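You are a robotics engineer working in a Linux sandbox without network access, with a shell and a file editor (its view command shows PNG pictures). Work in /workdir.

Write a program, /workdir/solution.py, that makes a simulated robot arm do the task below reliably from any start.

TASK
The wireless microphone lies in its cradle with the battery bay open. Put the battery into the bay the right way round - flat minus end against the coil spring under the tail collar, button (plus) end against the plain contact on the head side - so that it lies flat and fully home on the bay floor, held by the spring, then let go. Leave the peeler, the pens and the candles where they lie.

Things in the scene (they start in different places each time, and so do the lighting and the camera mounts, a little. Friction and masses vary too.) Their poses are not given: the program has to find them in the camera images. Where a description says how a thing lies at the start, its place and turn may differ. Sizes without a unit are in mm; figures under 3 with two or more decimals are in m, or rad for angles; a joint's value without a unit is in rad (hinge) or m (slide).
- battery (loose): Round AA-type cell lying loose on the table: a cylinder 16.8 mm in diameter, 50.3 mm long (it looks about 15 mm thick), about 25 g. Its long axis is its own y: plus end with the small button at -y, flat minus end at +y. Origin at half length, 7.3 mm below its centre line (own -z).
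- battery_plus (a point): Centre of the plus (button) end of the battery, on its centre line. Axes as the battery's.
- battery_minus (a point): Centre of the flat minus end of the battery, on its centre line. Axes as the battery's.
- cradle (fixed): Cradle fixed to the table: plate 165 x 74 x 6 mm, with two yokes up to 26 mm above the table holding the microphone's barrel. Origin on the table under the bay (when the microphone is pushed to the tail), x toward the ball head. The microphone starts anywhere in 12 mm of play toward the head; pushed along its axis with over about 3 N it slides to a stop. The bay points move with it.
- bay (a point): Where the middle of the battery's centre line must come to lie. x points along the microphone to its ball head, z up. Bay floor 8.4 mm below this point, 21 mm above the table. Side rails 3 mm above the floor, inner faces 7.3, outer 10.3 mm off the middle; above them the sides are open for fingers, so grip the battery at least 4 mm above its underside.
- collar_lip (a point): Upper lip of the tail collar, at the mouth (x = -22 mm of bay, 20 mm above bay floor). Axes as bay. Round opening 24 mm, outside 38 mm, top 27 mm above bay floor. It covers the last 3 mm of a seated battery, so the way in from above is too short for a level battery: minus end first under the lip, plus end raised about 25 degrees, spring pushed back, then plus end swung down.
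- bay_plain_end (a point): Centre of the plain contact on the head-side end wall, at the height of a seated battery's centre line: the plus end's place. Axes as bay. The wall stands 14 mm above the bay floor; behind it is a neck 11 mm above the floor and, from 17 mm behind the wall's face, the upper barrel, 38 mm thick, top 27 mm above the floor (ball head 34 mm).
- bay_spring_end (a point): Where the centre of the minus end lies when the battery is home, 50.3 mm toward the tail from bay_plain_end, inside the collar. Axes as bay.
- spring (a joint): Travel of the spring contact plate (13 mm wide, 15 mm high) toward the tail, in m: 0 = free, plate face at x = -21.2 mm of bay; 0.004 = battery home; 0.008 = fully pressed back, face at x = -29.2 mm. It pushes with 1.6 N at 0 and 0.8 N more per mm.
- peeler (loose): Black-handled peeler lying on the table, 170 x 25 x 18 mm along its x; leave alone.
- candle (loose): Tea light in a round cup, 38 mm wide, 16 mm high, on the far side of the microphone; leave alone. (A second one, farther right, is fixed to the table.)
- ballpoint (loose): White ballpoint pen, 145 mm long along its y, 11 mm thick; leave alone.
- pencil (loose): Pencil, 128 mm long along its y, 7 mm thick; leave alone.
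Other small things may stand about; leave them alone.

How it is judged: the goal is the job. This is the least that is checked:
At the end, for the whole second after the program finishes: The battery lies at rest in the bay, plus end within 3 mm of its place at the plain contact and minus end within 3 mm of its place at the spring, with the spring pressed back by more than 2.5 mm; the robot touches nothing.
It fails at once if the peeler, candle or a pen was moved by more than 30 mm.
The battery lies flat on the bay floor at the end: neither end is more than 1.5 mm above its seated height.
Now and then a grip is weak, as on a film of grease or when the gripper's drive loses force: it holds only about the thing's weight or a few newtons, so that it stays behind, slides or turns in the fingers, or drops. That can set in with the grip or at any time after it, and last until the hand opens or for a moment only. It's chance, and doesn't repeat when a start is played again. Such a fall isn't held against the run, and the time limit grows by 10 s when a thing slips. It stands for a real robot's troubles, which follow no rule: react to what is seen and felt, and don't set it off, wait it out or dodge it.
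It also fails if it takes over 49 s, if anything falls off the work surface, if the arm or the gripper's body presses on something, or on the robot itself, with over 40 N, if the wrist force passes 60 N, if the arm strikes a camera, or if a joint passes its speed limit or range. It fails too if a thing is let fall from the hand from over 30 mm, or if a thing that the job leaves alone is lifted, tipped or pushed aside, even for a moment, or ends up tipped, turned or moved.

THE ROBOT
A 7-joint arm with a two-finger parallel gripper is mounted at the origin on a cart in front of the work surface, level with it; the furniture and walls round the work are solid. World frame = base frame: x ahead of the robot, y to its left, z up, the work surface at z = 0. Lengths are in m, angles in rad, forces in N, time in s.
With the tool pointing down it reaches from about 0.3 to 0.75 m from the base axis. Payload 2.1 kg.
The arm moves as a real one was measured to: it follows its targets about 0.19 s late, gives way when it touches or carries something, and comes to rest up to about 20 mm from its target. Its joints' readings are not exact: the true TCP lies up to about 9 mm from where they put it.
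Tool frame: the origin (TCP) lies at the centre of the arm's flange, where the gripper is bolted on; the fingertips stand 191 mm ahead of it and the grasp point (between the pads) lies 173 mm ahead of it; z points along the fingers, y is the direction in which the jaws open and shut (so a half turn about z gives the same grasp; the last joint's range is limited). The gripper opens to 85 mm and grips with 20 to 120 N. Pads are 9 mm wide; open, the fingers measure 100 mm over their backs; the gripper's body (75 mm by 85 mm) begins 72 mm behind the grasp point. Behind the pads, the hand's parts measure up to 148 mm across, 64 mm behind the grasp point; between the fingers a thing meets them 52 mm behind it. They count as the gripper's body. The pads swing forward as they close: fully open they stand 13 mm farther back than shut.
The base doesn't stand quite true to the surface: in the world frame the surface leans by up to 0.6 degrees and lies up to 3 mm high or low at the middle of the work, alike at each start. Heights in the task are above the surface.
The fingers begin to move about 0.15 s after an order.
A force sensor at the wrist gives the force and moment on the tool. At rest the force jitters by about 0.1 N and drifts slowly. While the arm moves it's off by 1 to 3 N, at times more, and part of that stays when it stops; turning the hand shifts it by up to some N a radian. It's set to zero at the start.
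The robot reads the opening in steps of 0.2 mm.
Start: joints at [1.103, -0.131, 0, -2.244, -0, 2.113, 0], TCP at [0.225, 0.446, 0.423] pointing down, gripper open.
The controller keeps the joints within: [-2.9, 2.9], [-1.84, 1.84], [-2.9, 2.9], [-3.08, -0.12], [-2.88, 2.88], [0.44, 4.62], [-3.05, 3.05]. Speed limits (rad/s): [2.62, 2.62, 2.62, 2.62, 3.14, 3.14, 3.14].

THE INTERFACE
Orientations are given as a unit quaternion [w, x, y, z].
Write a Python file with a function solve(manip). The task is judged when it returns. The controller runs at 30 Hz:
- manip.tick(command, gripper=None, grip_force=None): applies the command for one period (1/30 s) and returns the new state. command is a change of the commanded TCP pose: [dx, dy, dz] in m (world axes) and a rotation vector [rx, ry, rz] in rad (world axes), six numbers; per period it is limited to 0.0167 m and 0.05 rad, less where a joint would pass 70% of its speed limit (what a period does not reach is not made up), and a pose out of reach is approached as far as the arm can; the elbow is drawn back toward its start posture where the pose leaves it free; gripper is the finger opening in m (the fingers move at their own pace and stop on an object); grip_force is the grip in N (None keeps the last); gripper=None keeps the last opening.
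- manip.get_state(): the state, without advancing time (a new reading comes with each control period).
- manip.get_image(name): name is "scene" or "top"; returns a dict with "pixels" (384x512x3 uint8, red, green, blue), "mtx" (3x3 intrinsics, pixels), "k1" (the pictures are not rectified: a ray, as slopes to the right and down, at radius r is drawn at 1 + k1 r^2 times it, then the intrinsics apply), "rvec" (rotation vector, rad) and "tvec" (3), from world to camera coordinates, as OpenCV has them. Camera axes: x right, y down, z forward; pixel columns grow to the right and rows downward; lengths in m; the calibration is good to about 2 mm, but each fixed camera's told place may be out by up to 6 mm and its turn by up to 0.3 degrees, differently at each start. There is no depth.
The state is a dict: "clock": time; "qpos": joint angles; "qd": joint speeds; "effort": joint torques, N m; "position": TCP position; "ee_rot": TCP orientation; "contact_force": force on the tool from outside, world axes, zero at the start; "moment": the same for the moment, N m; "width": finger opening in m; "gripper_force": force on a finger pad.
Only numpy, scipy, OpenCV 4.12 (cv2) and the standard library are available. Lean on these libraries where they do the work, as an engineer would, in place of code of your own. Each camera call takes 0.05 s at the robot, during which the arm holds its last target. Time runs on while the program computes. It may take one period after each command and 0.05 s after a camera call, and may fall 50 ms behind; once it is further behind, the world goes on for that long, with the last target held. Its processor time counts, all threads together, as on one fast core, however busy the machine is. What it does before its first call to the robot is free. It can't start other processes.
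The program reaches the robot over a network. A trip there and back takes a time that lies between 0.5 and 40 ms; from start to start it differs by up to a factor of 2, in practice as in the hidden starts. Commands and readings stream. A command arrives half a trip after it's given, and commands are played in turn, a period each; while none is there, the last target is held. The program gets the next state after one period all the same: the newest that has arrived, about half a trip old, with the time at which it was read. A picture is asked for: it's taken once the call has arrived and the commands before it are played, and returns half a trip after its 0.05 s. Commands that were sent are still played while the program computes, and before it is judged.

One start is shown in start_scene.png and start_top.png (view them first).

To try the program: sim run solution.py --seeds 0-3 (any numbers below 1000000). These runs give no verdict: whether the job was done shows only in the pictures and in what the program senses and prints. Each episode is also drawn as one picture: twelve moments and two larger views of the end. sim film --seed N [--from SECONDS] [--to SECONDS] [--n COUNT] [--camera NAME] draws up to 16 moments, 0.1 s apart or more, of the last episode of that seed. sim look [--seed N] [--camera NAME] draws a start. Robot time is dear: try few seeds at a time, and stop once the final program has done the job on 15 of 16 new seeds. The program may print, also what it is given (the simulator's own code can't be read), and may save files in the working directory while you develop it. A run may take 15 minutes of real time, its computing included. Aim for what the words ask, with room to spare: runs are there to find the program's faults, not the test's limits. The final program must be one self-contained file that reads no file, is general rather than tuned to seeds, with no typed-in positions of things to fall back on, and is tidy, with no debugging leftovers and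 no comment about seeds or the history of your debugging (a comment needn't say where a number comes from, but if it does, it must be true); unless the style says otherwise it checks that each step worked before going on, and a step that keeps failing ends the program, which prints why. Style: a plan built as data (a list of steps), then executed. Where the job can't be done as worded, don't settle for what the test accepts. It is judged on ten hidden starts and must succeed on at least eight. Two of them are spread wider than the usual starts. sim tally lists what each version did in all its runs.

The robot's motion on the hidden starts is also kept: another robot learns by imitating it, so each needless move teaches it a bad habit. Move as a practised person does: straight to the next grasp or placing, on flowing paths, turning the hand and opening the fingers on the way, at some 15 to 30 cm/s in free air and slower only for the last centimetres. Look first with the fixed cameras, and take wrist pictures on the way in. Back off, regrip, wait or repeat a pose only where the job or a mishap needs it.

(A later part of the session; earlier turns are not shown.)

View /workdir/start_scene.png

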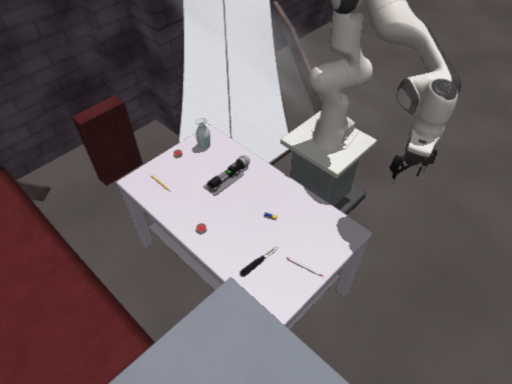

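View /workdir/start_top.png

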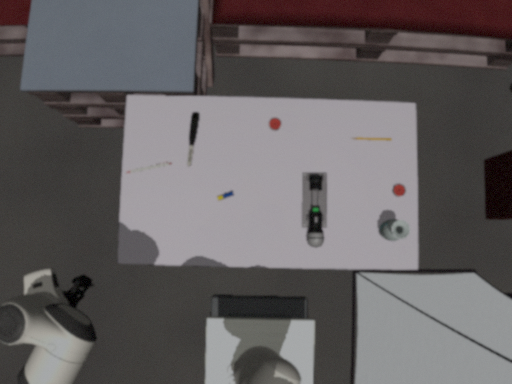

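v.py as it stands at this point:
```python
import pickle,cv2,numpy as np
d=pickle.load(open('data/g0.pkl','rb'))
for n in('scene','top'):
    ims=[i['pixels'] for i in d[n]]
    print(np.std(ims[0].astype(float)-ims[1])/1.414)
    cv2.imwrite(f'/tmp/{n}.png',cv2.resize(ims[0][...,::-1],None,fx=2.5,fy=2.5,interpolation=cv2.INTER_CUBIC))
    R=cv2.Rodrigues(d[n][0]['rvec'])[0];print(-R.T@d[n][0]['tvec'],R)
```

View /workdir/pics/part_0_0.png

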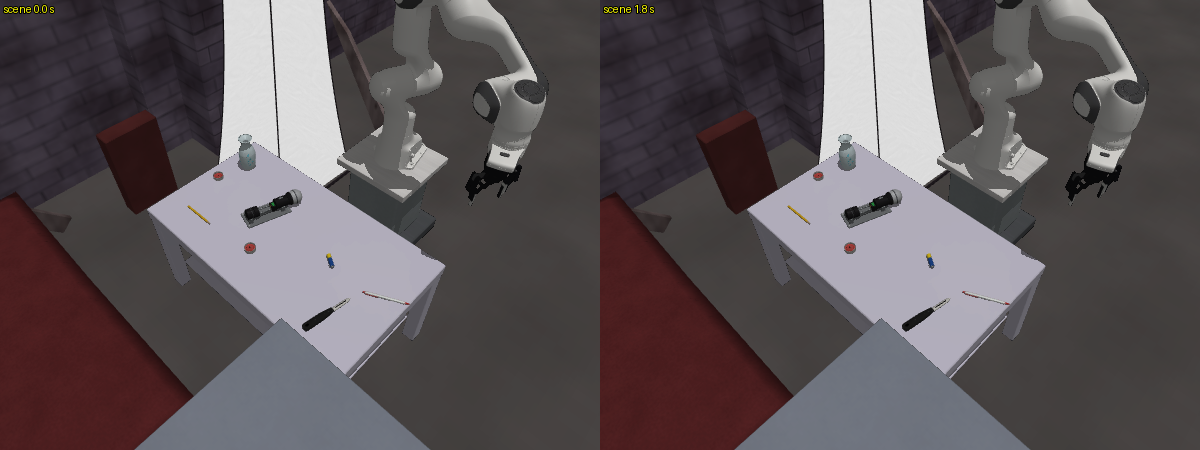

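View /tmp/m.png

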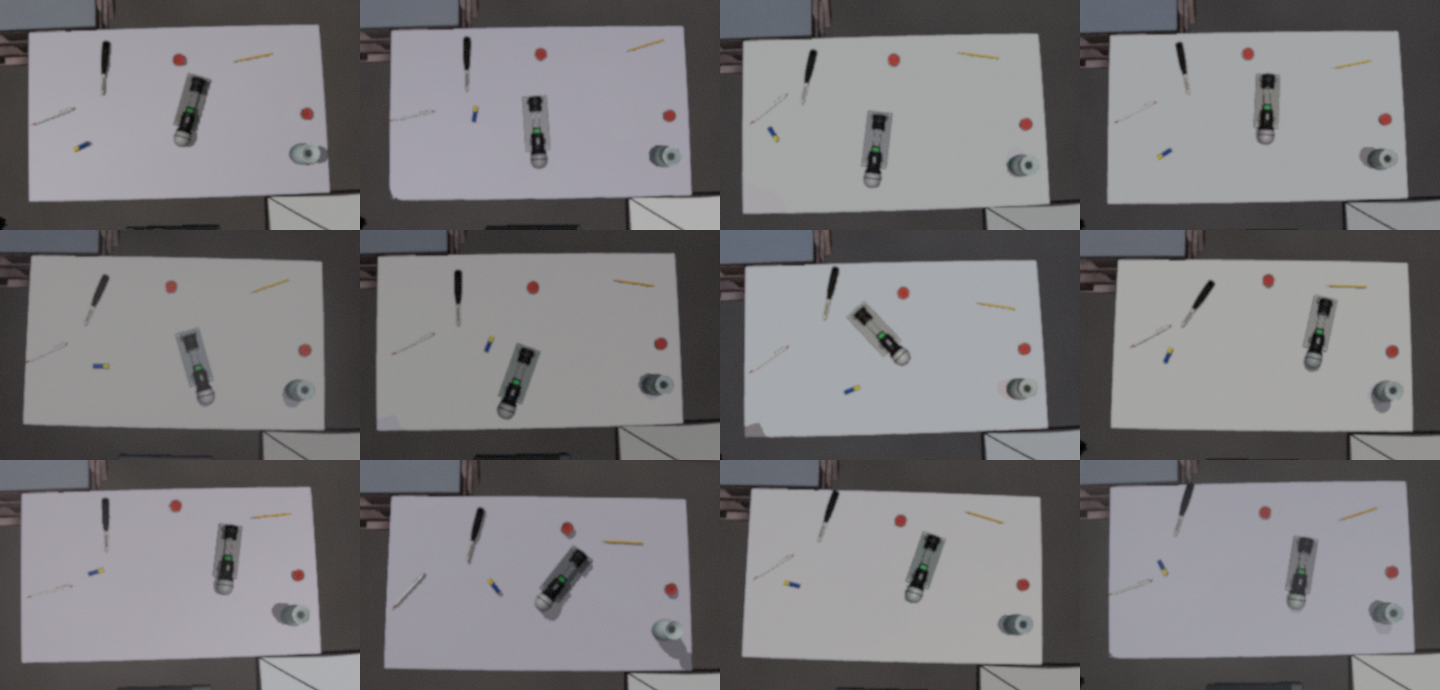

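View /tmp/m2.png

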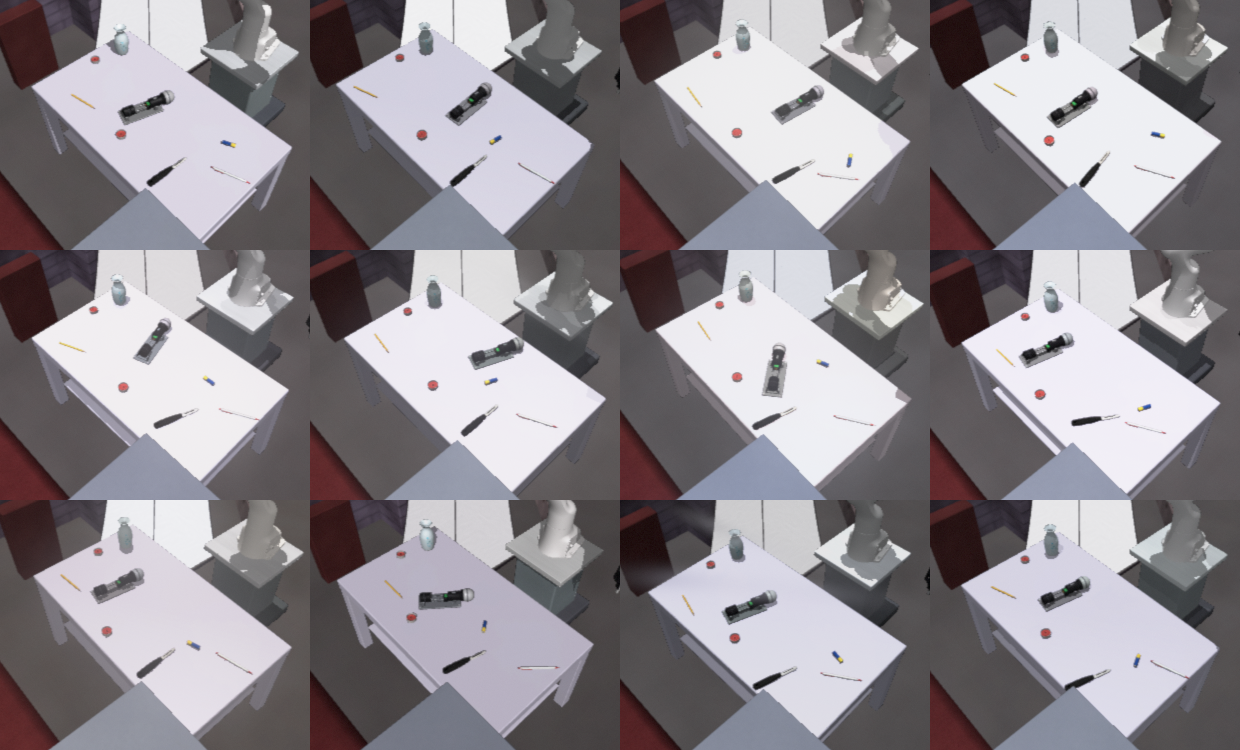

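```bash
cd /workdir; cat > lib.py <<'E'
import numpy as np,cv2
class Cam:
    def __init__(s,im):
        s.K=im['mtx'];s.d=np.array([im['k1'],0,0,0.]);s.r=np.array(im['rvec'],float);s.t=np.array(im['tvec'],float)
        s.R=cv2.Rodrigues(s.r)[0];s.c=-s.R.T@s.t
    def proj(s,P):
        P=np.asarray(P,float);q=P@s.R.T+s.t;u=q[...,:2]/q[...,2:];u=u*(1+s.d[0]*(u**2).sum(-1,keepdims=True))
        return u*s.K[0,0]+s.K[:2,2]
    def back(s,px,z):
        u=cv2.undistortPoints(np.array(px,float).reshape(-1,1,2),s.K,s.d).reshape(-1,2)
        d=np.c_[u,np.ones(len(u))]@s.R
        return np.squeeze(s.c+d*((z-s.c[2])/d[:,2:]))
def ortho(cam,img,c,yaw,z,L,W,res):
    a=np.arange(-L,L,res);b=-np.arange(-W,W,res);A,B=np.meshgrid(a,b)
    P=np.stack([c[0]+A*np.cos(yaw)-B*np.sin(yaw),c[1]+A*np.sin(yaw)+B*np.cos(yaw),0*A+z],-1)
    m=cam.proj(P).astype(np.float32)
    return cv2.remap(img,m[...,0],m[...,1],cv2.INTER_CUBIC)
E
cat > v.py <<'E'
import pickle,cv2,numpy as np
from lib import *
d=pickle.load(open('data/g0.pkl','rb'))
out=[]
for n,g,b in(('top',(322.3,202),(221,191.5)),('scene',(228,178.5),(279,228))):
    im=np.mean([i['pixels'] for i in d[n]],0).astype(np.float32);c=Cam(d[n][0])
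    print(c.back(g,.032),c.back(b,.008))
    out.append(np.hstack([ortho(c,im,c.back(g,.032),np.radians(163),.032,.14,.06,.0003),ortho(c,im,c.back(b,.008),np.radians(-123),.008,.05,.06,.0003)]))
cv2.imwrite('/tmp/m.png',np.clip(np.vstack(out)[...,::-1]*1.2,0,255))
E
python3 v.py
```

View /tmp/m.png

```text
[ 0.51685847 -0.13446147  0.032     ] [0.54869338 0.15965603 0.008     ]
[ 0.50445415 -0.13251094  0.032     ] [0.53357196 0.16255044 0.008     ]
[ WARN:0@0.119] global loadsave.cpp:1063 imwrite_ Unsupported depth image for selected encoder is fallbacked to CV_8U.
```

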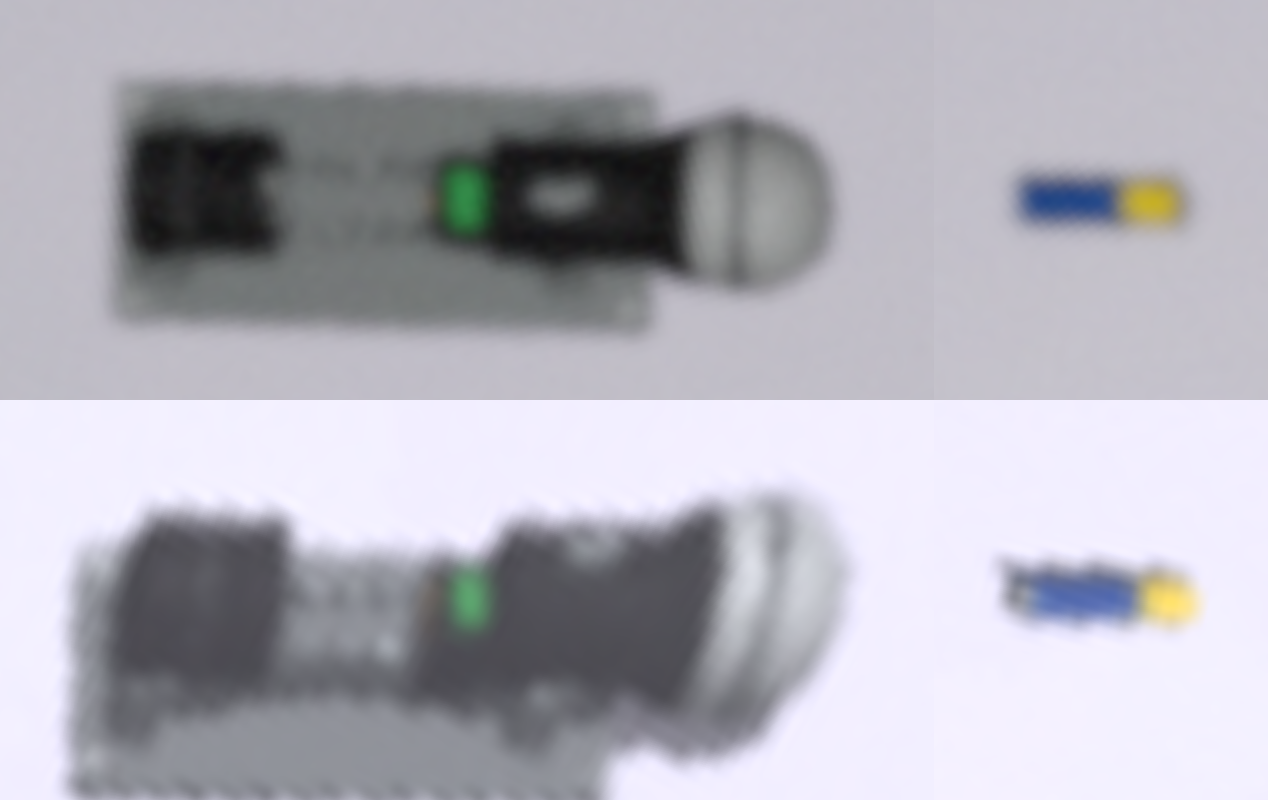

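```bash
cd /workdir; cat > ex1.py <<'E'
import pickle,numpy as np
from scipy.spatial.transform import Rotation as Ro
def Rq(q): return Ro.from_quat([q[1],q[2],q[3],q[0]])
def down(yaw,t=0): return Ro.from_euler('z',yaw)*Ro.from_euler('y',t)*Ro.from_euler('x',np.pi)
def solve(m):
    s=m.get_state(); log=[];ims=[]
    S={'p':s['position'].copy(),'R':Rq(s['ee_rot']),'s':s}
    def go(p,R,g=None,f=None):
        S['s']=m.tick(np.r_[p-S['p'],(R*S['R'].inv()).as_rotvec()],g,f);S['p']=p.copy();S['R']=R
        log.append((p.copy(),R.as_matrix(),S['s']))
    def move(p,R,T,g=None,f=None):
        p0,R0=S['p'],S['R'];rv=(R*R0.inv()).as_rotvec();n=int(T*30);p=np.array(p,float)
        for i in range(1,n+1):
            u=i/n;u=u*u*(3-2*u);go(p0+u*(p-p0),Ro.from_rotvec(u*rv)*R0,g,f)
    def wait(T,g=None,f=None):
        for i in range(int(T*30)):go(S['p'],S['R'],g,f)
    def snap():
        ims.append((m.get_image('scene'),m.get_image('top'),m.get_state()))
    def fix(p,R,T):
        for i in range(int(T*30)):
            go(S['p']+.06*(p-S['s']['position']),Ro.from_rotvec(.06*(R*Rq(S['s']['ee_rot']).inv()).as_rotvec())*S['R'])
    b=np.array([.541,.161,0]);R=down(np.radians(57))
    snap()
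    move(b+[0,0,.27],R,2,.04);wait(1);snap()
    fix(b+[0,0,.27],R,1.5);snap()
    for ax in range(3):
        e=np.eye(3)[ax]*.01;p0=S['p'].copy()
        for i in range(30):go(p0+e*(i+1)/30,S['R'])
        wait(.4)
        for i in range(30):go(p0+e*(29-i)/30,S['R'])
        wait(.4)
    move(S['p']+[0,0,-.055],S['R'],.8);fix(b+[0,0,.215],R,1);snap()
    f0=S['s']['contact_force'][2]
    for i in range(150):
        go(S['p']+[0,0,-.0005],S['R'])
        if S['s']['contact_force'][2]-f0>8:break
    wait(.6);snap();pz=S['s']['position'].copy();print('touch',pz,S['s']['contact_force'])
    fix(pz+[0,0,.006],R,1.5);wait(1,0,80);print(S['s']);snap()
    move(S['p']+[0,0,.05],S['R'],.8);wait(.5);snap()
    move([.52,-.02,.28],down(np.radians(-17)),1.5);wait(.6);snap()
    move([.52,-.02,.28],down(np.radians(-17),.4),1);wait(.6);snap()
    move([.40,.0,.75],down(0,-1.3),3);wait(.3)
    move([.33,.05,.93],down(0,-1.9),1.5);wait(.6);snap()
    move([.33,.05,.93],down(0,-1.9)*Ro.from_euler('z',1.57),1.8);wait(.6);snap()
    move([.33,.05,.93],down(0,-2.3)*Ro.from_euler('z',1.57),1);wait(.6);snap()
    pickle.dump((log,ims),open('data/ex1.pkl','wb'))
E
sim run ex1.py --seeds 0-0 --film; ls pics
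```

```text
seed 0: ran (36.84 s, 0.05 s of it while the program computed)
  peaks (forces smoothed over 0.04 s; joint_speed as a share of its limit): {'wrist_N': 5.51, 'joint_speed': 0.28}
  printed:
    touch [0.53873063 0.16001393 0.19476102] [-1.40422075 -0.53794945  5.2084962 ]
    {'clock': 20.2333, 'qpos': array([ 0.31509923,  0.41342629, -0.0249391 , -2.17659351,  0.01715847,
            2.60036343, -0.71917029]), 'qd': array([-1.16331834e-03, -8.62063575e-04,  5.45619826e-04, -3.85224519e-04,
            2.85180714e-04, -5.89187956e-05, -1.39475765e-04]), 'effort': array([ -1.25760256, -41.59473846,   1.48608001,  19.1519357 ,
             0.4969249 ,   2.2748919 ,   0.54773291]), 'position': array([0.53971648, 0.16062637, 0.19937453]), 'ee_rot': array([0.00165363, 0.87833059, 0.47802442, 0.00502929]), 'contact_force': array([ 0.77076707, -0.07865411, -0.22641756]), 'moment': array([-0.00917605, -0.00282011, -0.0073343 ]), 'gripper_force': 78.65747720003128, 'width': 0.011174000000000002}
seed 0 drawn, picture: /workdir/pics/film_2_0.png
1 run
film_2_0.png
look_1.png
look_2.png
part_0_0.png
```

View /workdir/pics/film_2_0.png

```bash
cd /workdir; python3 -c "import matplotlib; print(matplotlib.__version__)"; cat > v.py <<'E'
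import pickle,cv2,numpy as np
from lib import *
from scipy.spatial.transform import Rotation as Ro
np.set_printoptions(precision=1,suppress=True,linewidth=200)
log,ims=pickle.load(open('data/ex1.pkl','rb'))
for i,(p,R,s) in enumerate(log[:720]):
    q=s['ee_rot'];Rm=Ro.from_quat([*q[1:],q[0]])
    if i%5==0:print('%.2f'%s['clock'],p*1e3,(s['position']-p)*1e3,np.degrees((Rm*Ro.from_matrix(R).inv()).as_rotvec()),s['position']*1e3,s['contact_force'],'%.1f'%(s['width']*1e3))
out=[]
for a,b,s in ims:
    q=s['ee_rot'];R=Ro.from_quat([*q[1:],q[0]]).as_matrix();P=s['position']+R[:,2]*.17
    row=[]
    for im in(a,b):
        c=Cam(im);u=c.proj(P);row.append(cv2.resize(cv2.getRectSubPix(im['pixels'],(80,80),tuple(np.round(u)+.5)),None,fx=4,fy=4,interpolation=cv2.INTER_CUBIC))
    out.append(np.hstack(row))
out+=[out[0]*0]*(12-len(out))
cv2.imwrite('/tmp/m.png',np.vstack([np.hstack(out[i:i+2]) for i in range(0,6,2)])[...,::-1])
cv2.imwrite('/tmp/m2.png',np.vstack([np.hstack(out[i:i+2]) for i in range(6,12,2)])[...,::-1])
E
python3 v.py
```

View /tmp/m.png

View /tmp/m2.png

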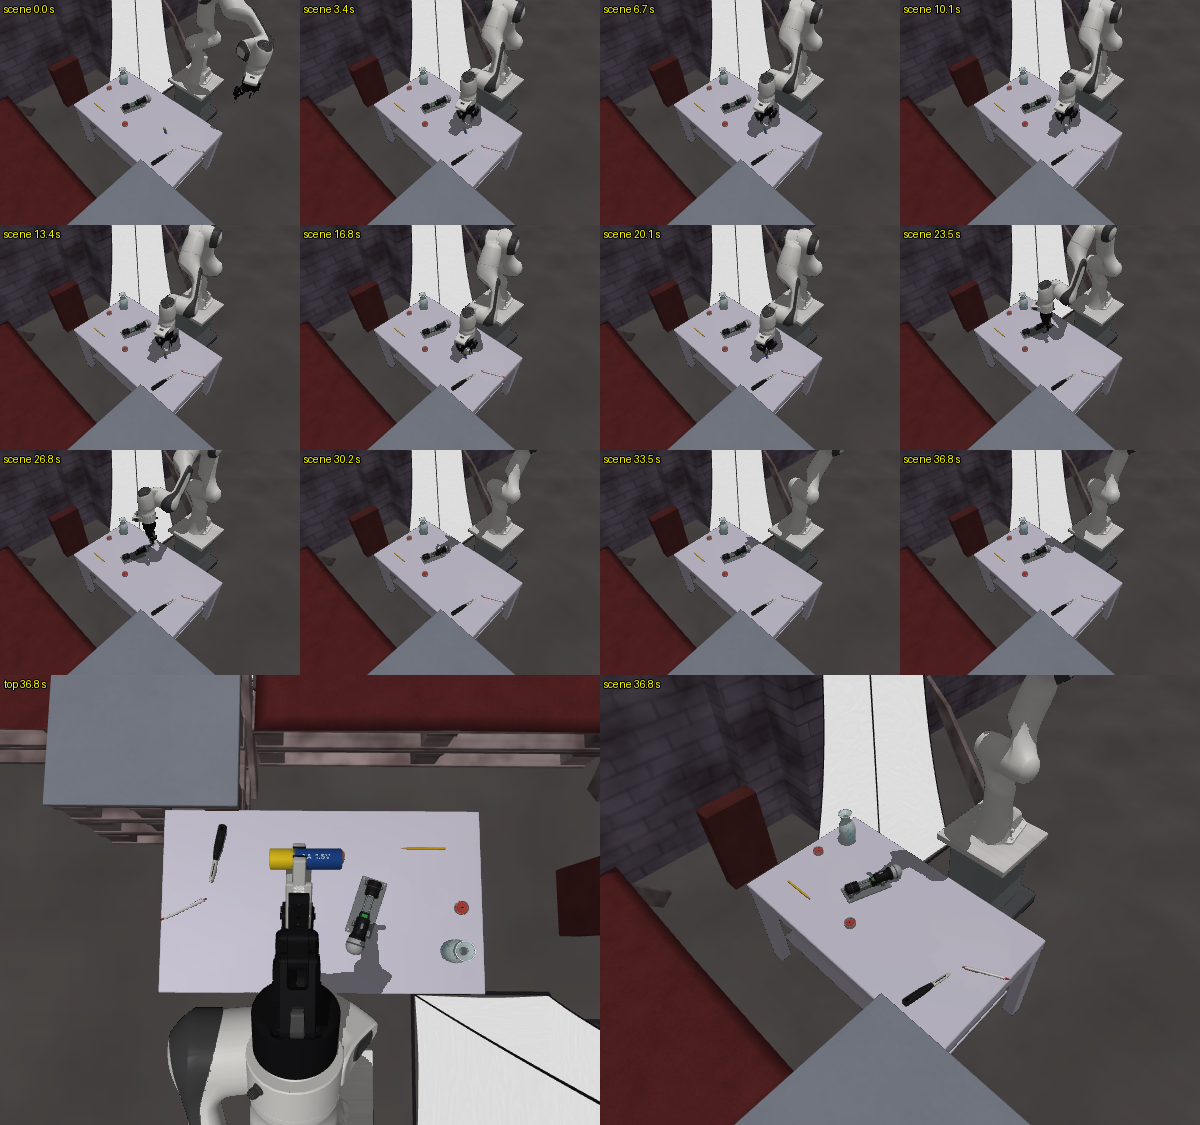

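```text
0.15 [225.7 446.1 420.7] [-0.2  0.2  0.1] [-0. -0.  0.] [225.5 446.3 420.8] [-0.   0.1 -0. ] 85.5
0.32 [234.3 438.3 416.6] [-8.7  7.9  4.2] [-0.   0.   0.2] [225.6 446.2 420.7] [-0.3  0.2  0.2] 80.6
0.48 [253.4 421.  407.5] [-23.   21.1  10.5] [-0.3  0.2 -0.1] [230.4 442.1 417.9] [-0.4  0.4  0.2] 55.7
0.65 [280.8 396.3 394.4] [-34.1  33.   15.1] [-0.4  0.6 -0.3] [246.7 429.3 409.5] [-1.1  1.9  0.4] 40.0
0.82 [314.4 365.9 378.3] [-39.3  39.7  18.3] [-0.3  0.9 -0.4] [275.  405.6 396.6] [-2.   0.4  0.7] 40.0
0.98 [351.9 332.  360.4] [-42.8  41.7  21.7] [-0.1  0.9 -0.4] [309.1 373.7 382.1] [-1.  -0.5 -1. ] 40.0
1.15 [391.1 296.5 341.6] [-45.6  41.7  24.1] [ 0.2  0.9 -0.4] [345.5 338.3 365.7] [0.9 0.3 0.2] 40.0
1.32 [429.9 261.4 323.1] [-46.6  40.   24.7] [ 0.2  0.6 -0.3] [383.3 301.4 347.8] [-1.1  0.1 -0.4] 40.0
1.48 [466.1 228.7 305.8] [-48.   34.5  22. ] [-0.1  0.2 -0.1] [418.1 263.2 327.8] [1.  0.4 0.6] 40.0
1.65 [497.5 200.3 290.8] [-46.8  28.3  19.4] [-0.2  0.2 -0.2] [450.7 228.7 310.2] [0.8 0.6 1.1] 40.0
1.82 [521.8 178.3 279.2] [-40.4  21.8  16.6] [-0.2  0.2 -0.3] [481.5 200.2 295.8] [ 0.6  0.  -0.8] 40.0
1.98 [537.  164.6 271.9] [-29.7  13.2  11.3] [-0.4  0.2 -0.5] [507.3 177.8 283.2] [ 1.  -0.8 -0. ] 40.0
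2.15 [541. 161. 270.] [-15.5   1.2   3.9] [-0.7  0.3 -0.8] [525.5 162.2 273.9] [ 0.8 -0.1 -0.7] 40.0
2.32 [541. 161. 270.] [-7.5 -3.7 -0.8] [-0.9  0.4 -0.9] [533.5 157.3 269.2] [ 1.  -0.1  0.2] 40.0
2.48 [541. 161. 270.] [-6.5 -1.4 -1.4] [-0.7  0.4 -0.7] [534.5 159.6 268.6] [ 0.6 -0.3 -0.2] 40.0
2.65 [541. 161. 270.] [-6.5  0.2 -1.4] [-0.5  0.5 -0.6] [534.5 161.2 268.6] [ 1.1 -0.1 -0.1] 40.0
2.82 [541. 161. 270.] [-6.3  0.1 -1.6] [-0.3  0.5 -0.7] [534.7 161.1 268.4] [ 0.9 -0.4 -0.1] 40.0
2.98 [541. 161. 270.] [-6.  -0.3 -1.8] [-0.1  0.6 -0.7] [535.  160.7 268.2] [ 0.9 -0.4  0.1] 40.0
3.27 [541.4 161.  270.1] [-6.2 -0.1 -2.3] [ 0.2  0.8 -0.8] [535.2 160.9 267.8] [ 1.  -0.2  0.1] 40.0
3.43 [543.1 161.1 270.8] [-7.6 -0.2 -2.8] [ 0.3  1.  -1. ] [535.4 160.9 268. ] [ 0.7 -0.3  0.1] 40.0
3.60 [544.6 161.1 271.3] [-8.1 -0.1 -2.3] [ 0.4  1.  -1.1] [536.5 161.  268.9] [ 0.3 -0.1 -0.4] 40.0
3.77 [545.8 161.1 271.4] [-8.  -0.3 -1.3] [ 0.4  0.9 -1. ] [537.8 160.8 270.1] [ 0.7 -0.3  0. ] 40.0
3.93 [546.7 161.2 271.3] [-7.8 -0.6 -0.4] [ 0.5  0.9 -0.9] [538.8 160.6 270.9] [ 0.4  0.  -0.4] 40.0
4.10 [547.2 161.3 271. ] [-7.8 -0.8  0.3] [ 0.5  0.8 -0.7] [539.4 160.5 271.2] [ 0.5 -0.2  0. ] 40.0
4.27 [547.7 161.5 270.6] [-7.7 -1.   0.4] [ 0.5  0.8 -0.5] [539.9 160.5 271.1] [ 0.7 -0.2  0.1] 40.0
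4.43 [547.9 161.6 270.4] [-7.5 -1.1  0.3] [ 0.5  0.8 -0.3] [540.4 160.5 270.6] [ 0.4  0.1 -0.1] 40.0
4.60 [548.1 161.8 270.2] [-7.3 -1.3 -0.1] [ 0.5  0.8 -0.1] [540.8 160.5 270.2] [ 0.7  0.  -0. ] 40.0
4.88 [548.4 161.9 270.2] [-7.3 -1.4 -0.3] [0.5 0.8 0.1] [541.2 160.5 269.9] [ 0.4 -0.1  0. ] 40.0
5.05 [550.1 161.9 270.2] [-8.7 -1.5 -0.2] [0.5 0.8 0.1] [541.4 160.4 270. ] [ 0.3 -0.2  0. ] 40.0
5.22 [551.8 161.9 270.2] [-9.2 -1.4 -0.1] [0.5 0.7 0.2] [542.6 160.4 270.1] [ 0.6 -0.5  0.3] 40.0
5.38 [553.4 161.9 270.2] [-9.2 -1.5 -0.1] [0.6 0.6 0.2] [544.2 160.4 270.1] [0.5 0.1 0.1] 40.0
5.55 [555.1 161.9 270.2] [-9.1 -1.6 -0.3] [0.6 0.6 0.2] [546.  160.3 269.9] [ 0.5 -0.1  0.6] 40.0
5.72 [556.8 161.9 270.2] [-9.1 -1.6 -0.4] [0.6 0.5 0.3] [547.7 160.3 269.8] [ 0.6 -0.4  0.1] 40.0
5.88 [558.1 161.9 270.2] [-8.7 -1.5 -0.5] [0.6 0.4 0.3] [549.4 160.4 269.7] [ 0.6 -0.3  0.4] 40.0
6.05 [558.1 161.9 270.2] [-7.2 -1.5 -0.7] [0.6 0.3 0.3] [550.9 160.4 269.6] [ 0.5 -0.1  0.2] 40.0
6.22 [558.1 161.9 270.2] [-6.7 -1.5 -0.9] [0.6 0.3 0.3] [551.4 160.4 269.3] [ 0.4 -0.2  0.1] 40.0
6.38 [556.8 161.9 270.2] [-5.3 -1.5 -0.9] [0.6 0.3 0.4] [551.5 160.4 269.3] [ 0.5 -0.  -0.1] 40.0
6.55 [555.1 161.9 270.2] [-3.6 -1.3 -0.9] [0.6 0.3 0.5] [551.4 160.6 269.3] [ 0.4 -0.2  0. ] 40.0
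6.72 [553.4 161.9 270.2] [-2.1 -0.9 -1. ] [0.6 0.4 0.6] [551.3 160.9 269.2] [ 0.5 -0.2  0.1] 40.0
6.88 [551.8 161.9 270.2] [-0.6 -0.5 -1.1] [0.6 0.4 0.7] [551.2 161.3 269.1] [0.4 0.1 0.1] 40.0
7.05 [550.1 161.9 270.2] [ 1.  -0.2 -1.1] [0.6 0.4 0.7] [551.1 161.7 269.1] [ 0.5 -0.2  0.1] 40.0
7.22 [548.4 161.9 270.2] [ 2.6  0.2 -1.2] [0.6 0.4 0.8] [551.  162.  269.1] [0.3 0.1 0.1] 40.0
7.38 [548.1 161.9 270.2] [ 2.4  0.5 -1.6] [0.6 0.4 0.8] [550.5 162.4 268.6] [ 0.6 -0.2  0.2] 40.0
7.55 [548.1 161.9 270.2] [ 2.   0.7 -2.1] [0.6 0.5 0.8] [550.1 162.5 268.2] [ 0.7 -0.1  0.1] 40.0
7.72 [548.1 162.5 270.2] [ 2.  -0.1 -2.1] [0.6 0.5 0.8] [550.1 162.5 268.1] [0.9 0.  0.1] 40.0
7.88 [548.1 164.2 270.2] [ 1.9 -1.5 -2.2] [0.6 0.5 0.8] [550.  162.7 268.1] [ 0.8 -0.3  0.3] 40.0
8.05 [548.1 165.9 270.2] [ 1.4 -1.7 -2.2] [0.6 0.5 0.8] [549.5 164.2 268. ] [ 0.7  0.2 -0.2] 40.0
8.22 [548.1 167.5 270.2] [ 0.9 -1.7 -2.2] [0.6 0.5 0.8] [549.  165.9 268. ] [ 0.4 -0.1  0.3] 40.0
8.38 [548.1 169.2 270.2] [ 0.5 -1.8 -2.3] [0.6 0.5 0.8] [548.6 167.4 268. ] [ 0.4 -0.3  0.3] 40.0
8.55 [548.1 170.9 270.2] [ 0.1 -2.  -2.2] [0.6 0.5 0.8] [548.1 168.8 268. ] [ 0.6 -0.3 -0. ] 40.0
8.72 [548.1 171.9 270.2] [-0.4 -1.6 -2.3] [0.6 0.5 0.8] [547.7 170.3 267.9] [ 0.7 -0.3  0.4] 40.0
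8.88 [548.1 171.9 270.2] [-0.7 -0.5 -2.3] [0.6 0.5 0.8] [547.3 171.3 267.9] [ 0.5 -0.1 -0.1] 40.0
9.05 [548.1 171.9 270.2] [-0.8 -0.4 -2.3] [0.6 0.5 0.8] [547.3 171.5 267.9] [ 0.5 -0.4  0. ] 40.0
9.22 [548.1 170.2 270.2] [-0.8  1.2 -2.3] [0.6 0.5 0.8] [547.3 171.4 267.9] [ 0.5 -0.4  0.1] 40.0
9.38 [548.1 168.5 270.2] [-0.5  2.  -2.3] [0.6 0.5 0.7] [547.6 170.6 267.9] [ 0.7 -0.   0.1] 40.0
9.55 [548.1 166.9 270.2] [ 0.   2.1 -2.3] [0.6 0.5 0.6] [548.1 168.9 267.9] [ 0.7 -0.1 -0.1] 40.0
9.72 [548.1 165.2 270.2] [ 0.5  2.1 -2.3] [0.5 0.5 0.4] [548.6 167.3 267.9] [ 0.3 -0.3 -0.1] 40.0
9.88 [548.1 163.5 270.2] [ 0.9  2.4 -2.3] [0.5 0.5 0.3] [549.  166.  267.9] [ 0.5 -0.3 -0. ] 40.0
10.05 [548.1 161.9 270.2] [ 1.3  2.7 -2.4] [0.5 0.5 0.2] [549.4 164.6 267.9] [ 0.4  0.2 -0.1] 40.0
10.22 [548.1 161.9 270.2] [ 1.7  1.4 -2.4] [0.5 0.5 0.1] [549.8 163.2 267.9] [0.4 0.  0.1] 40.0
10.38 [548.1 161.9 270.2] [ 1.9  0.9 -2.3] [0.5 0.5 0. ] [550.  162.8 267.9] [ 0.6 -0.1  0.1] 40.0
10.55 [548.1 161.9 271.2] [ 1.8  1.1 -3.4] [0.5 0.5 0.1] [549.9 162.9 267.9] [0.8 0.1 0.1] 40.0
10.72 [548.1 161.9 272.9] [ 1.8  1.2 -5. ] [0.5 0.5 0.1] [549.9 163.  267.9] [ 0.7 -0.   0.2] 40.0
10.88 [548.1 161.9 274.5] [ 1.8  1.2 -6.7] [0.5 0.5 0.1] [549.9 163.1 267.8] [0.6 0.  0.4] 40.0
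11.05 [548.1 161.9 276.2] [ 1.8  1.1 -8.4] [0.5 0.5 0.1] [549.9 163.  267.8] [0.7 0.  0.2] 40.0
11.22 [548.1 161.9 277.9] [ 1.8  1.2 -9.9] [0.5 0.5 0.1] [549.9 163.  268. ] [ 0.4  0.2 -0.4] 40.0
11.38 [548.1 161.9 279.5] [  1.9   1.3 -10.5] [0.5 0.4 0.1] [550.  163.1 269.1] [ 0.3 -0.2 -0.1] 40.0
11.55 [548.1 161.9 280.2] [ 2.1  1.3 -9.4] [0.6 0.2 0.1] [550.2 163.2 270.8] [0.7 0.1 0. ] 40.0
11.72 [548.1 161.9 280.2] [ 2.2  1.3 -8.2] [0.6 0.1 0.2] [550.3 163.2 272. ] [ 0.5 -0.2  0. ] 40.0
11.88 [548.1 161.9 279.9] [ 2.2  1.3 -7.8] [0.6 0.1 0.2] [550.3 163.2 272.1] [ 0.6 -0.1 -0. ] 40.0
12.05 [548.1 161.9 278.2] [ 2.2  1.3 -6.1] [0.6 0.1 0.2] [550.3 163.2 272.1] [ 0.6 -0.1 -0. ] 40.0
12.22 [548.1 161.9 276.5] [ 2.2  1.3 -4.4] [0.6 0.1 0.2] [550.3 163.2 272.1] [ 0.6  0.1 -0. ] 40.0
12.38 [548.1 161.9 274.9] [ 2.2  1.3 -2.7] [0.6 0.1 0.2] [550.3 163.1 272.2] [0.7 0.2 0. ] 40.0
12.55 [548.1 161.9 273.2] [ 2.2  1.2 -1.1] [0.6 0.1 0.2] [550.3 163.1 272.1] [0.7 0.  0.2] 40.0
12.72 [548.1 161.9 271.5] [1.8 1.1 0. ] [0.6 0.2 0.2] [549.9 163.  271.6] [ 0.6 -0.1 -0.2] 40.0
12.88 [548.1 161.9 270.2] [1.2 0.9 0.6] [0.6 0.3 0.2] [549.3 162.7 270.8] [0.6 0.  0.2] 40.0
13.05 [548.1 161.9 270.2] [ 0.6  0.7 -0.1] [0.6 0.4 0.2] [548.7 162.6 270.1] [ 0.8 -0.3  0.1] 40.0
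13.22 [548.1 161.9 270.2] [ 0.5  0.7 -0.2] [0.6 0.4 0.2] [548.6 162.6 270. ] [ 0.8 -0.1  0.3] 40.0
13.38 [548.1 161.9 266.1] [0.5 0.7 3.8] [0.6 0.4 0.2] [548.6 162.5 270. ] [ 0.9 -0.   0.1] 40.0
13.55 [548.1 161.9 252.8] [-0.1  0.5 15.4] [0.5 0.6 0.2] [548.  162.4 268.2] [0.6 0.3 0.6] 40.0
13.72 [548.1 161.9 235.9] [-0.8  0.1 23. ] [0.4 0.6 0.2] [547.3 162.  258.9] [0.2 0.5 0.5] 40.0
13.88 [548.1 161.9 221.4] [-1.3 -0.1 20.5] [0.3 0.7 0.2] [546.8 161.8 241.9] [-0.2 -0.8 -0.1] 40.0
14.05 [548.1 161.9 215.2] [-1.5 -0.1  9.3] [0.2 0.8 0.2] [546.6 161.7 224.5] [ 0.2  0.4 -0.2] 40.0
14.22 [546.5 161.7 213.9] [-0.3  0.   0.1] [0.1 0.9 0.4] [546.2 161.7 214. ] [ 0.8 -0.2 -0.5] 40.0
14.38 [544.9 161.5 214.5] [ 1.3  0.3 -2.3] [-0.   0.9  0.7] [546.2 161.8 212.2] [ 0.6 -0.4  0.2] 40.0
14.55 [543.3 161.2 215.3] [ 3.1  0.7 -2.9] [-0.1  0.8  0.9] [546.4 161.9 212.4] [ 0.5 -0.2  0.2] 40.0
14.72 [541.7 160.9 216.1] [ 4.6  0.9 -3.9] [-0.1  0.8  1.1] [546.3 161.9 212.3] [ 0.6 -0.4  0.2] 40.0
14.88 [540.2 160.7 217. ] [ 5.5  1.1 -5.4] [-0.2  0.8  1.2] [545.6 161.8 211.6] [ 0.5 -0.4 -0.1] 40.0
15.05 [538.9 160.5 218.1] [ 6.1  1.3 -7.2] [-0.3  0.8  1.2] [545.  161.8 210.9] [ 0.6 -0.3  0.4] 40.0
15.34 [538.9 160.5 215.6] [ 5.4  1.3 -5. ] [-0.3  0.8  1. ] [544.2 161.7 210.6] [ 0.5 -0.2  0.1] 40.0
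15.51 [538.9 160.5 213.1] [ 4.8  1.1 -3.2] [-0.2  0.8  1. ] [543.7 161.5 209.9] [ 0.6 -0.3  0.2] 40.0
15.68 [538.9 160.5 210.6] [ 3.8  0.8 -1.7] [-0.2  0.8  1. ] [542.7 161.3 208.9] [ 1.3 -0.2  0.1] 40.0
15.84 [538.9 160.5 208.1] [ 2.9  0.5 -0.2] [-0.2  0.8  1. ] [541.8 161.  207.9] [ 0.8  0.1 -0. ] 40.0
16.01 [538.9 160.5 205.6] [2.  0.2 1.3] [-0.2  0.7  1. ] [540.9 160.7 206.9] [0.6 0.1 0.4] 40.0
16.18 [538.9 160.5 203.1] [1.1 0.  2.9] [-0.2  0.7  1. ] [540.  160.5 206.1] [ 0.6 -0.   0.2] 40.0
16.34 [538.9 160.5 200.6] [ 0.5 -0.2  4.1] [-0.2  0.7  1. ] [539.3 160.3 204.8] [ 0.8 -0.3  0.2] 40.0
16.51 [538.9 160.5 198.1] [ 0.2 -0.3  4.3] [-0.2  0.7  1. ] [539.1 160.2 202.4] [0.9 0.2 0.3] 40.0
16.68 [538.9 160.5 195.6] [ 0.1 -0.3  4.1] [-0.2  0.7  1. ] [539.  160.2 199.7] [0.6 0.2 0.4] 40.0
16.84 [538.9 160.5 193.1] [-0.1 -0.4  3.9] [-0.2  0.7  1. ] [538.8 160.1 197.1] [ 1.1 -0.   0.1] 40.0
17.01 [538.9 160.5 190.6] [-0.2 -0.4  4.1] [-0.2  0.6  1. ] [538.7 160.1 194.7] [-1.7 -1.9  9.2] 40.0
17.18 [538.9 160.5 190.6] [-0.2 -0.4  4.1] [-0.2  0.6  0.9] [538.7 160.  194.7] [-1.3 -0.6  5.5] 40.0
17.34 [538.9 160.5 190.6] [-0.2 -0.4  4.1] [-0.2  0.6  0.9] [538.7 160.  194.8] [-1.2 -0.7  5.1] 40.0
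17.51 [538.9 160.5 190.6] [-0.1 -0.4  4.1] [-0.2  0.6  0.9] [538.7 160.  194.7] [-1.3 -0.9  4.9] 40.0
17.80 [538.9 160.5 191.3] [-0.2 -0.4  3.4] [-0.2  0.6  0.9] [538.7 160.1 194.7] [-1.3 -0.5  5. ] 40.0
17.97 [538.9 160.5 193.2] [-0.2 -0.3  1.6] [-0.3  0.6  1. ] [538.7 160.1 194.7] [-1.3 -0.9  5. ] 40.0
18.13 [538.9 160.4 195. ] [-0.2 -0.5 -0.2] [-0.3  0.5  1. ] [538.7 160.  194.7] [-1.3 -0.8  5.4] 40.0
18.30 [538.9 160.5 196.8] [-0.2 -0.5 -2.1] [-0.4  0.5  1. ] [538.7 159.9 194.7] [-0.9 -0.9  4.8] 40.0
18.47 [538.9 160.5 198.6] [-0.1 -0.6 -3.8] [-0.4  0.4  1.1] [538.8 159.9 194.8] [-0.9 -0.9  3.6] 40.0
18.63 [538.9 160.5 200.4] [-0.  -0.7 -5.5] [-0.4  0.3  1.1] [538.8 159.8 194.8] [-0.7 -0.9  2.6] 40.0
18.80 [538.8 160.6 202.1] [-0.  -0.8 -7.3] [-0.4  0.3  1.1] [538.8 159.8 194.9] [-0.7 -0.8  1.6] 40.0
18.97 [538.8 160.6 203.9] [ 0.  -0.8 -9. ] [-0.4  0.2  1.1] [538.8 159.8 194.9] [ 0.6 -0.2  0.2] 40.0
19.13 [538.8 160.7 205.6] [  0.   -0.4 -10.2] [-0.4  0.1  1.2] [538.8 160.2 195.4] [ 0.7 -0.4  0.1] 40.0
19.30 [538.8 160.6 206.6] [ 0.3 -0.  -9.9] [-0.4 -0.   1.2] [539.  160.6 196.7] [ 0.2 -0.1  0. ] 40.0
19.47 [538.8 160.6 206.6] [ 0.7 -0.  -8.4] [-0.3 -0.2  1.2] [539.4 160.6 198.1] [ 0.4 -0.2 -0.1] 30.4
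19.63 [538.8 160.6 206.6] [ 0.9 -0.1 -7.3] [-0.3 -0.3  1.2] [539.7 160.5 199.2] [ 0.5  0.2 -0. ] 11.2
19.80 [538.8 160.6 206.6] [ 1.  -0.  -7.2] [-0.3 -0.3  1.2] [539.7 160.6 199.4] [ 0.6  0.2 -0.3] 11.2
19.97 [538.8 160.6 206.6] [ 1.  -0.  -7.2] [-0.3 -0.3  1.2] [539.7 160.6 199.4] [ 0.8 -0.2 -0.2] 11.2
20.13 [538.8 160.6 206.6] [ 1.  -0.  -7.2] [-0.3 -0.3  1.2] [539.7 160.6 199.4] [ 0.7 -0.1 -0.1] 11.2
20.43 [538.8 160.6 207.5] [ 0.9 -0.  -8.2] [-0.3 -0.3  1.2] [539.7 160.6 199.4] [ 0.7 -0.2 -0.4] 11.2
20.59 [538.8 160.6 216.8] [  1.    0.  -17.4] [-0.3 -0.3  1.2] [539.8 160.6 199.5] [ 1.1 -0.1 -0.5] 11.2
20.76 [538.8 160.6 231.6] [  1.6   0.3 -27.9] [-0.2 -0.6  1.2] [540.4 160.9 203.6] [ 0.3 -0.1 -1.6] 11.2
20.93 [538.8 160.6 246.3] [  2.2   0.5 -30.3] [-0.1 -0.6  1.2] [541.  161.1 216. ] [ 0.1 -0.6 -1.4] 11.2
21.09 [538.8 160.6 255.6] [  2.5   0.7 -22.7] [ 0.  -0.7  1.2] [541.2 161.3 232.9] [ 1.5 -0.2 -0.2] 11.2
21.26 [538.8 160.6 256.6] [  2.4   0.7 -10.5] [ 0.1 -0.8  1.2] [541.2 161.3 246.1] [ 1.4 -0.3  0.5] 11.2
21.43 [538.8 160.6 256.6] [ 2.3  0.6 -6.4] [ 0.1 -0.9  1.2] [541.1 161.2 250.1] [0.9 0.1 0.1] 11.2
21.59 [538.8 160.6 256.6] [ 2.2  0.6 -6.5] [ 0.1 -0.8  1.2] [541.  161.2 250.1] [ 0.8 -0.1 -0.4] 11.2
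21.88 [538.5 158.3 256.9] [ 2.4  2.9 -6.9] [ 0.1 -0.8  2.1] [540.9 161.2 250. ] [ 0.7  0.  -0.1] 11.2
22.05 [537.2 145.5 258.5] [ 4.1 14.5 -8.6] [ 0.1 -0.8  6.3] [541.3 160.  250. ] [ 0.5  0.3 -0. ] 11.2
22.22 [535.  124.1 261.3] [  7.6  27.9 -11.7] [-0.  -0.8 10.7] [542.5 152.  249.6] [ 1.4  0.4 -0.3] 11.2
22.38 [532.2  97.  264.8] [ 10.8  34.8 -14.3] [-0.3 -0.7 13.9] [542.9 131.8 250.5] [ 2.1  0.9 -0.8] 11.2
22.55 [529.1  67.3 268.7] [ 12.6  36.5 -14.7] [-0.6 -0.6 15.6] [541.6 103.8 254. ] [ 2.7 -1.2 -1.2] 11.2
22.72 [526.   37.9 272.5] [ 12.8  34.9 -13.8] [-0.7 -0.7 15.8] [538.8  72.8 258.6] [ 3.9 -2.4  0.2] 11.2
22.88 [523.3  11.7 275.9] [ 11.9  30.6 -12.7] [-0.9 -0.7 14.7] [535.2  42.3 263.2] [ 5.4 -2.5 -0.2] 11.2
23.05 [521.2  -8.2 278.5] [ 10.4  23.2 -11.3] [-1.  -0.7 12. ] [531.6  14.9 267.1] [ 3.7 -5.3  1.2] 11.2
23.22 [520.1 -19.  279.9] [ 8.5 12.7 -9.6] [-1.  -0.7  7.9] [528.6  -6.3 270.2] [ 5.1 -5.9  0. ] 11.2
23.38 [520. -20. 280.] [ 6.7  1.6 -7.9] [-0.9 -0.7  3.3] [526.7 -18.4 272.1] [ 5.3 -6.8 -0. ] 11.2
23.55 [520. -20. 280.] [ 6.  -1.4 -7.5] [-0.9 -0.7  1.8] [526.  -21.4 272.5] [ 5.7 -6.3 -0.1] 11.2
23.72 [520. -20. 280.] [ 5.8 -1.  -7.7] [-0.9 -0.7  1.4] [525.8 -21.  272.3] [ 5.2 -6.4  0. ] 11.2
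23.88 [520. -20. 280.] [ 5.8 -0.6 -7.9] [-0.8 -0.6  1.3] [525.8 -20.6 272.1] [ 5.5 -6.4 -0.3] 11.2
24.17 [520. -20. 280.] [ 5.7 -0.7 -8.1] [-1.1 -2.2  1.3] [525.7 -20.7 271.9] [ 5.6 -6.5 -0.2] 11.2
24.33 [520. -20. 280.] [ 2.7 -0.5 -9.5] [-2.1 -4.7  1.2] [522.7 -20.5 270.5] [ 5.3 -7.   0.3] 11.2
24.50 [520. -20. 280.] [ -1.8   0.1 -10.4] [-2.7 -6.3  0.7] [518.2 -19.9 269.6] [ 5.3 -7.6 -1.3] 11.2
24.67 [520. -20. 280.] [-4.6  1.  -7.6] [-3.1 -6.7  0. ] [515.4 -19.  272.4] [ 4.5 -6.  -1.4] 11.2
24.83 [520. -20. 280.] [-7.   1.6 -2.6] [-3.  -5.8 -0.5] [513.  -18.4 277.4] [ 5.3 -6.  -2.7] 11.2
Traceback (most recent call last):
  File "<string>", line 1, in <module>
    import matplotlib; print(matplotlib.__version__)
    ^^^^^^^^^^^^^^^^^
ModuleNotFoundError: No module named 'matplotlib'
```

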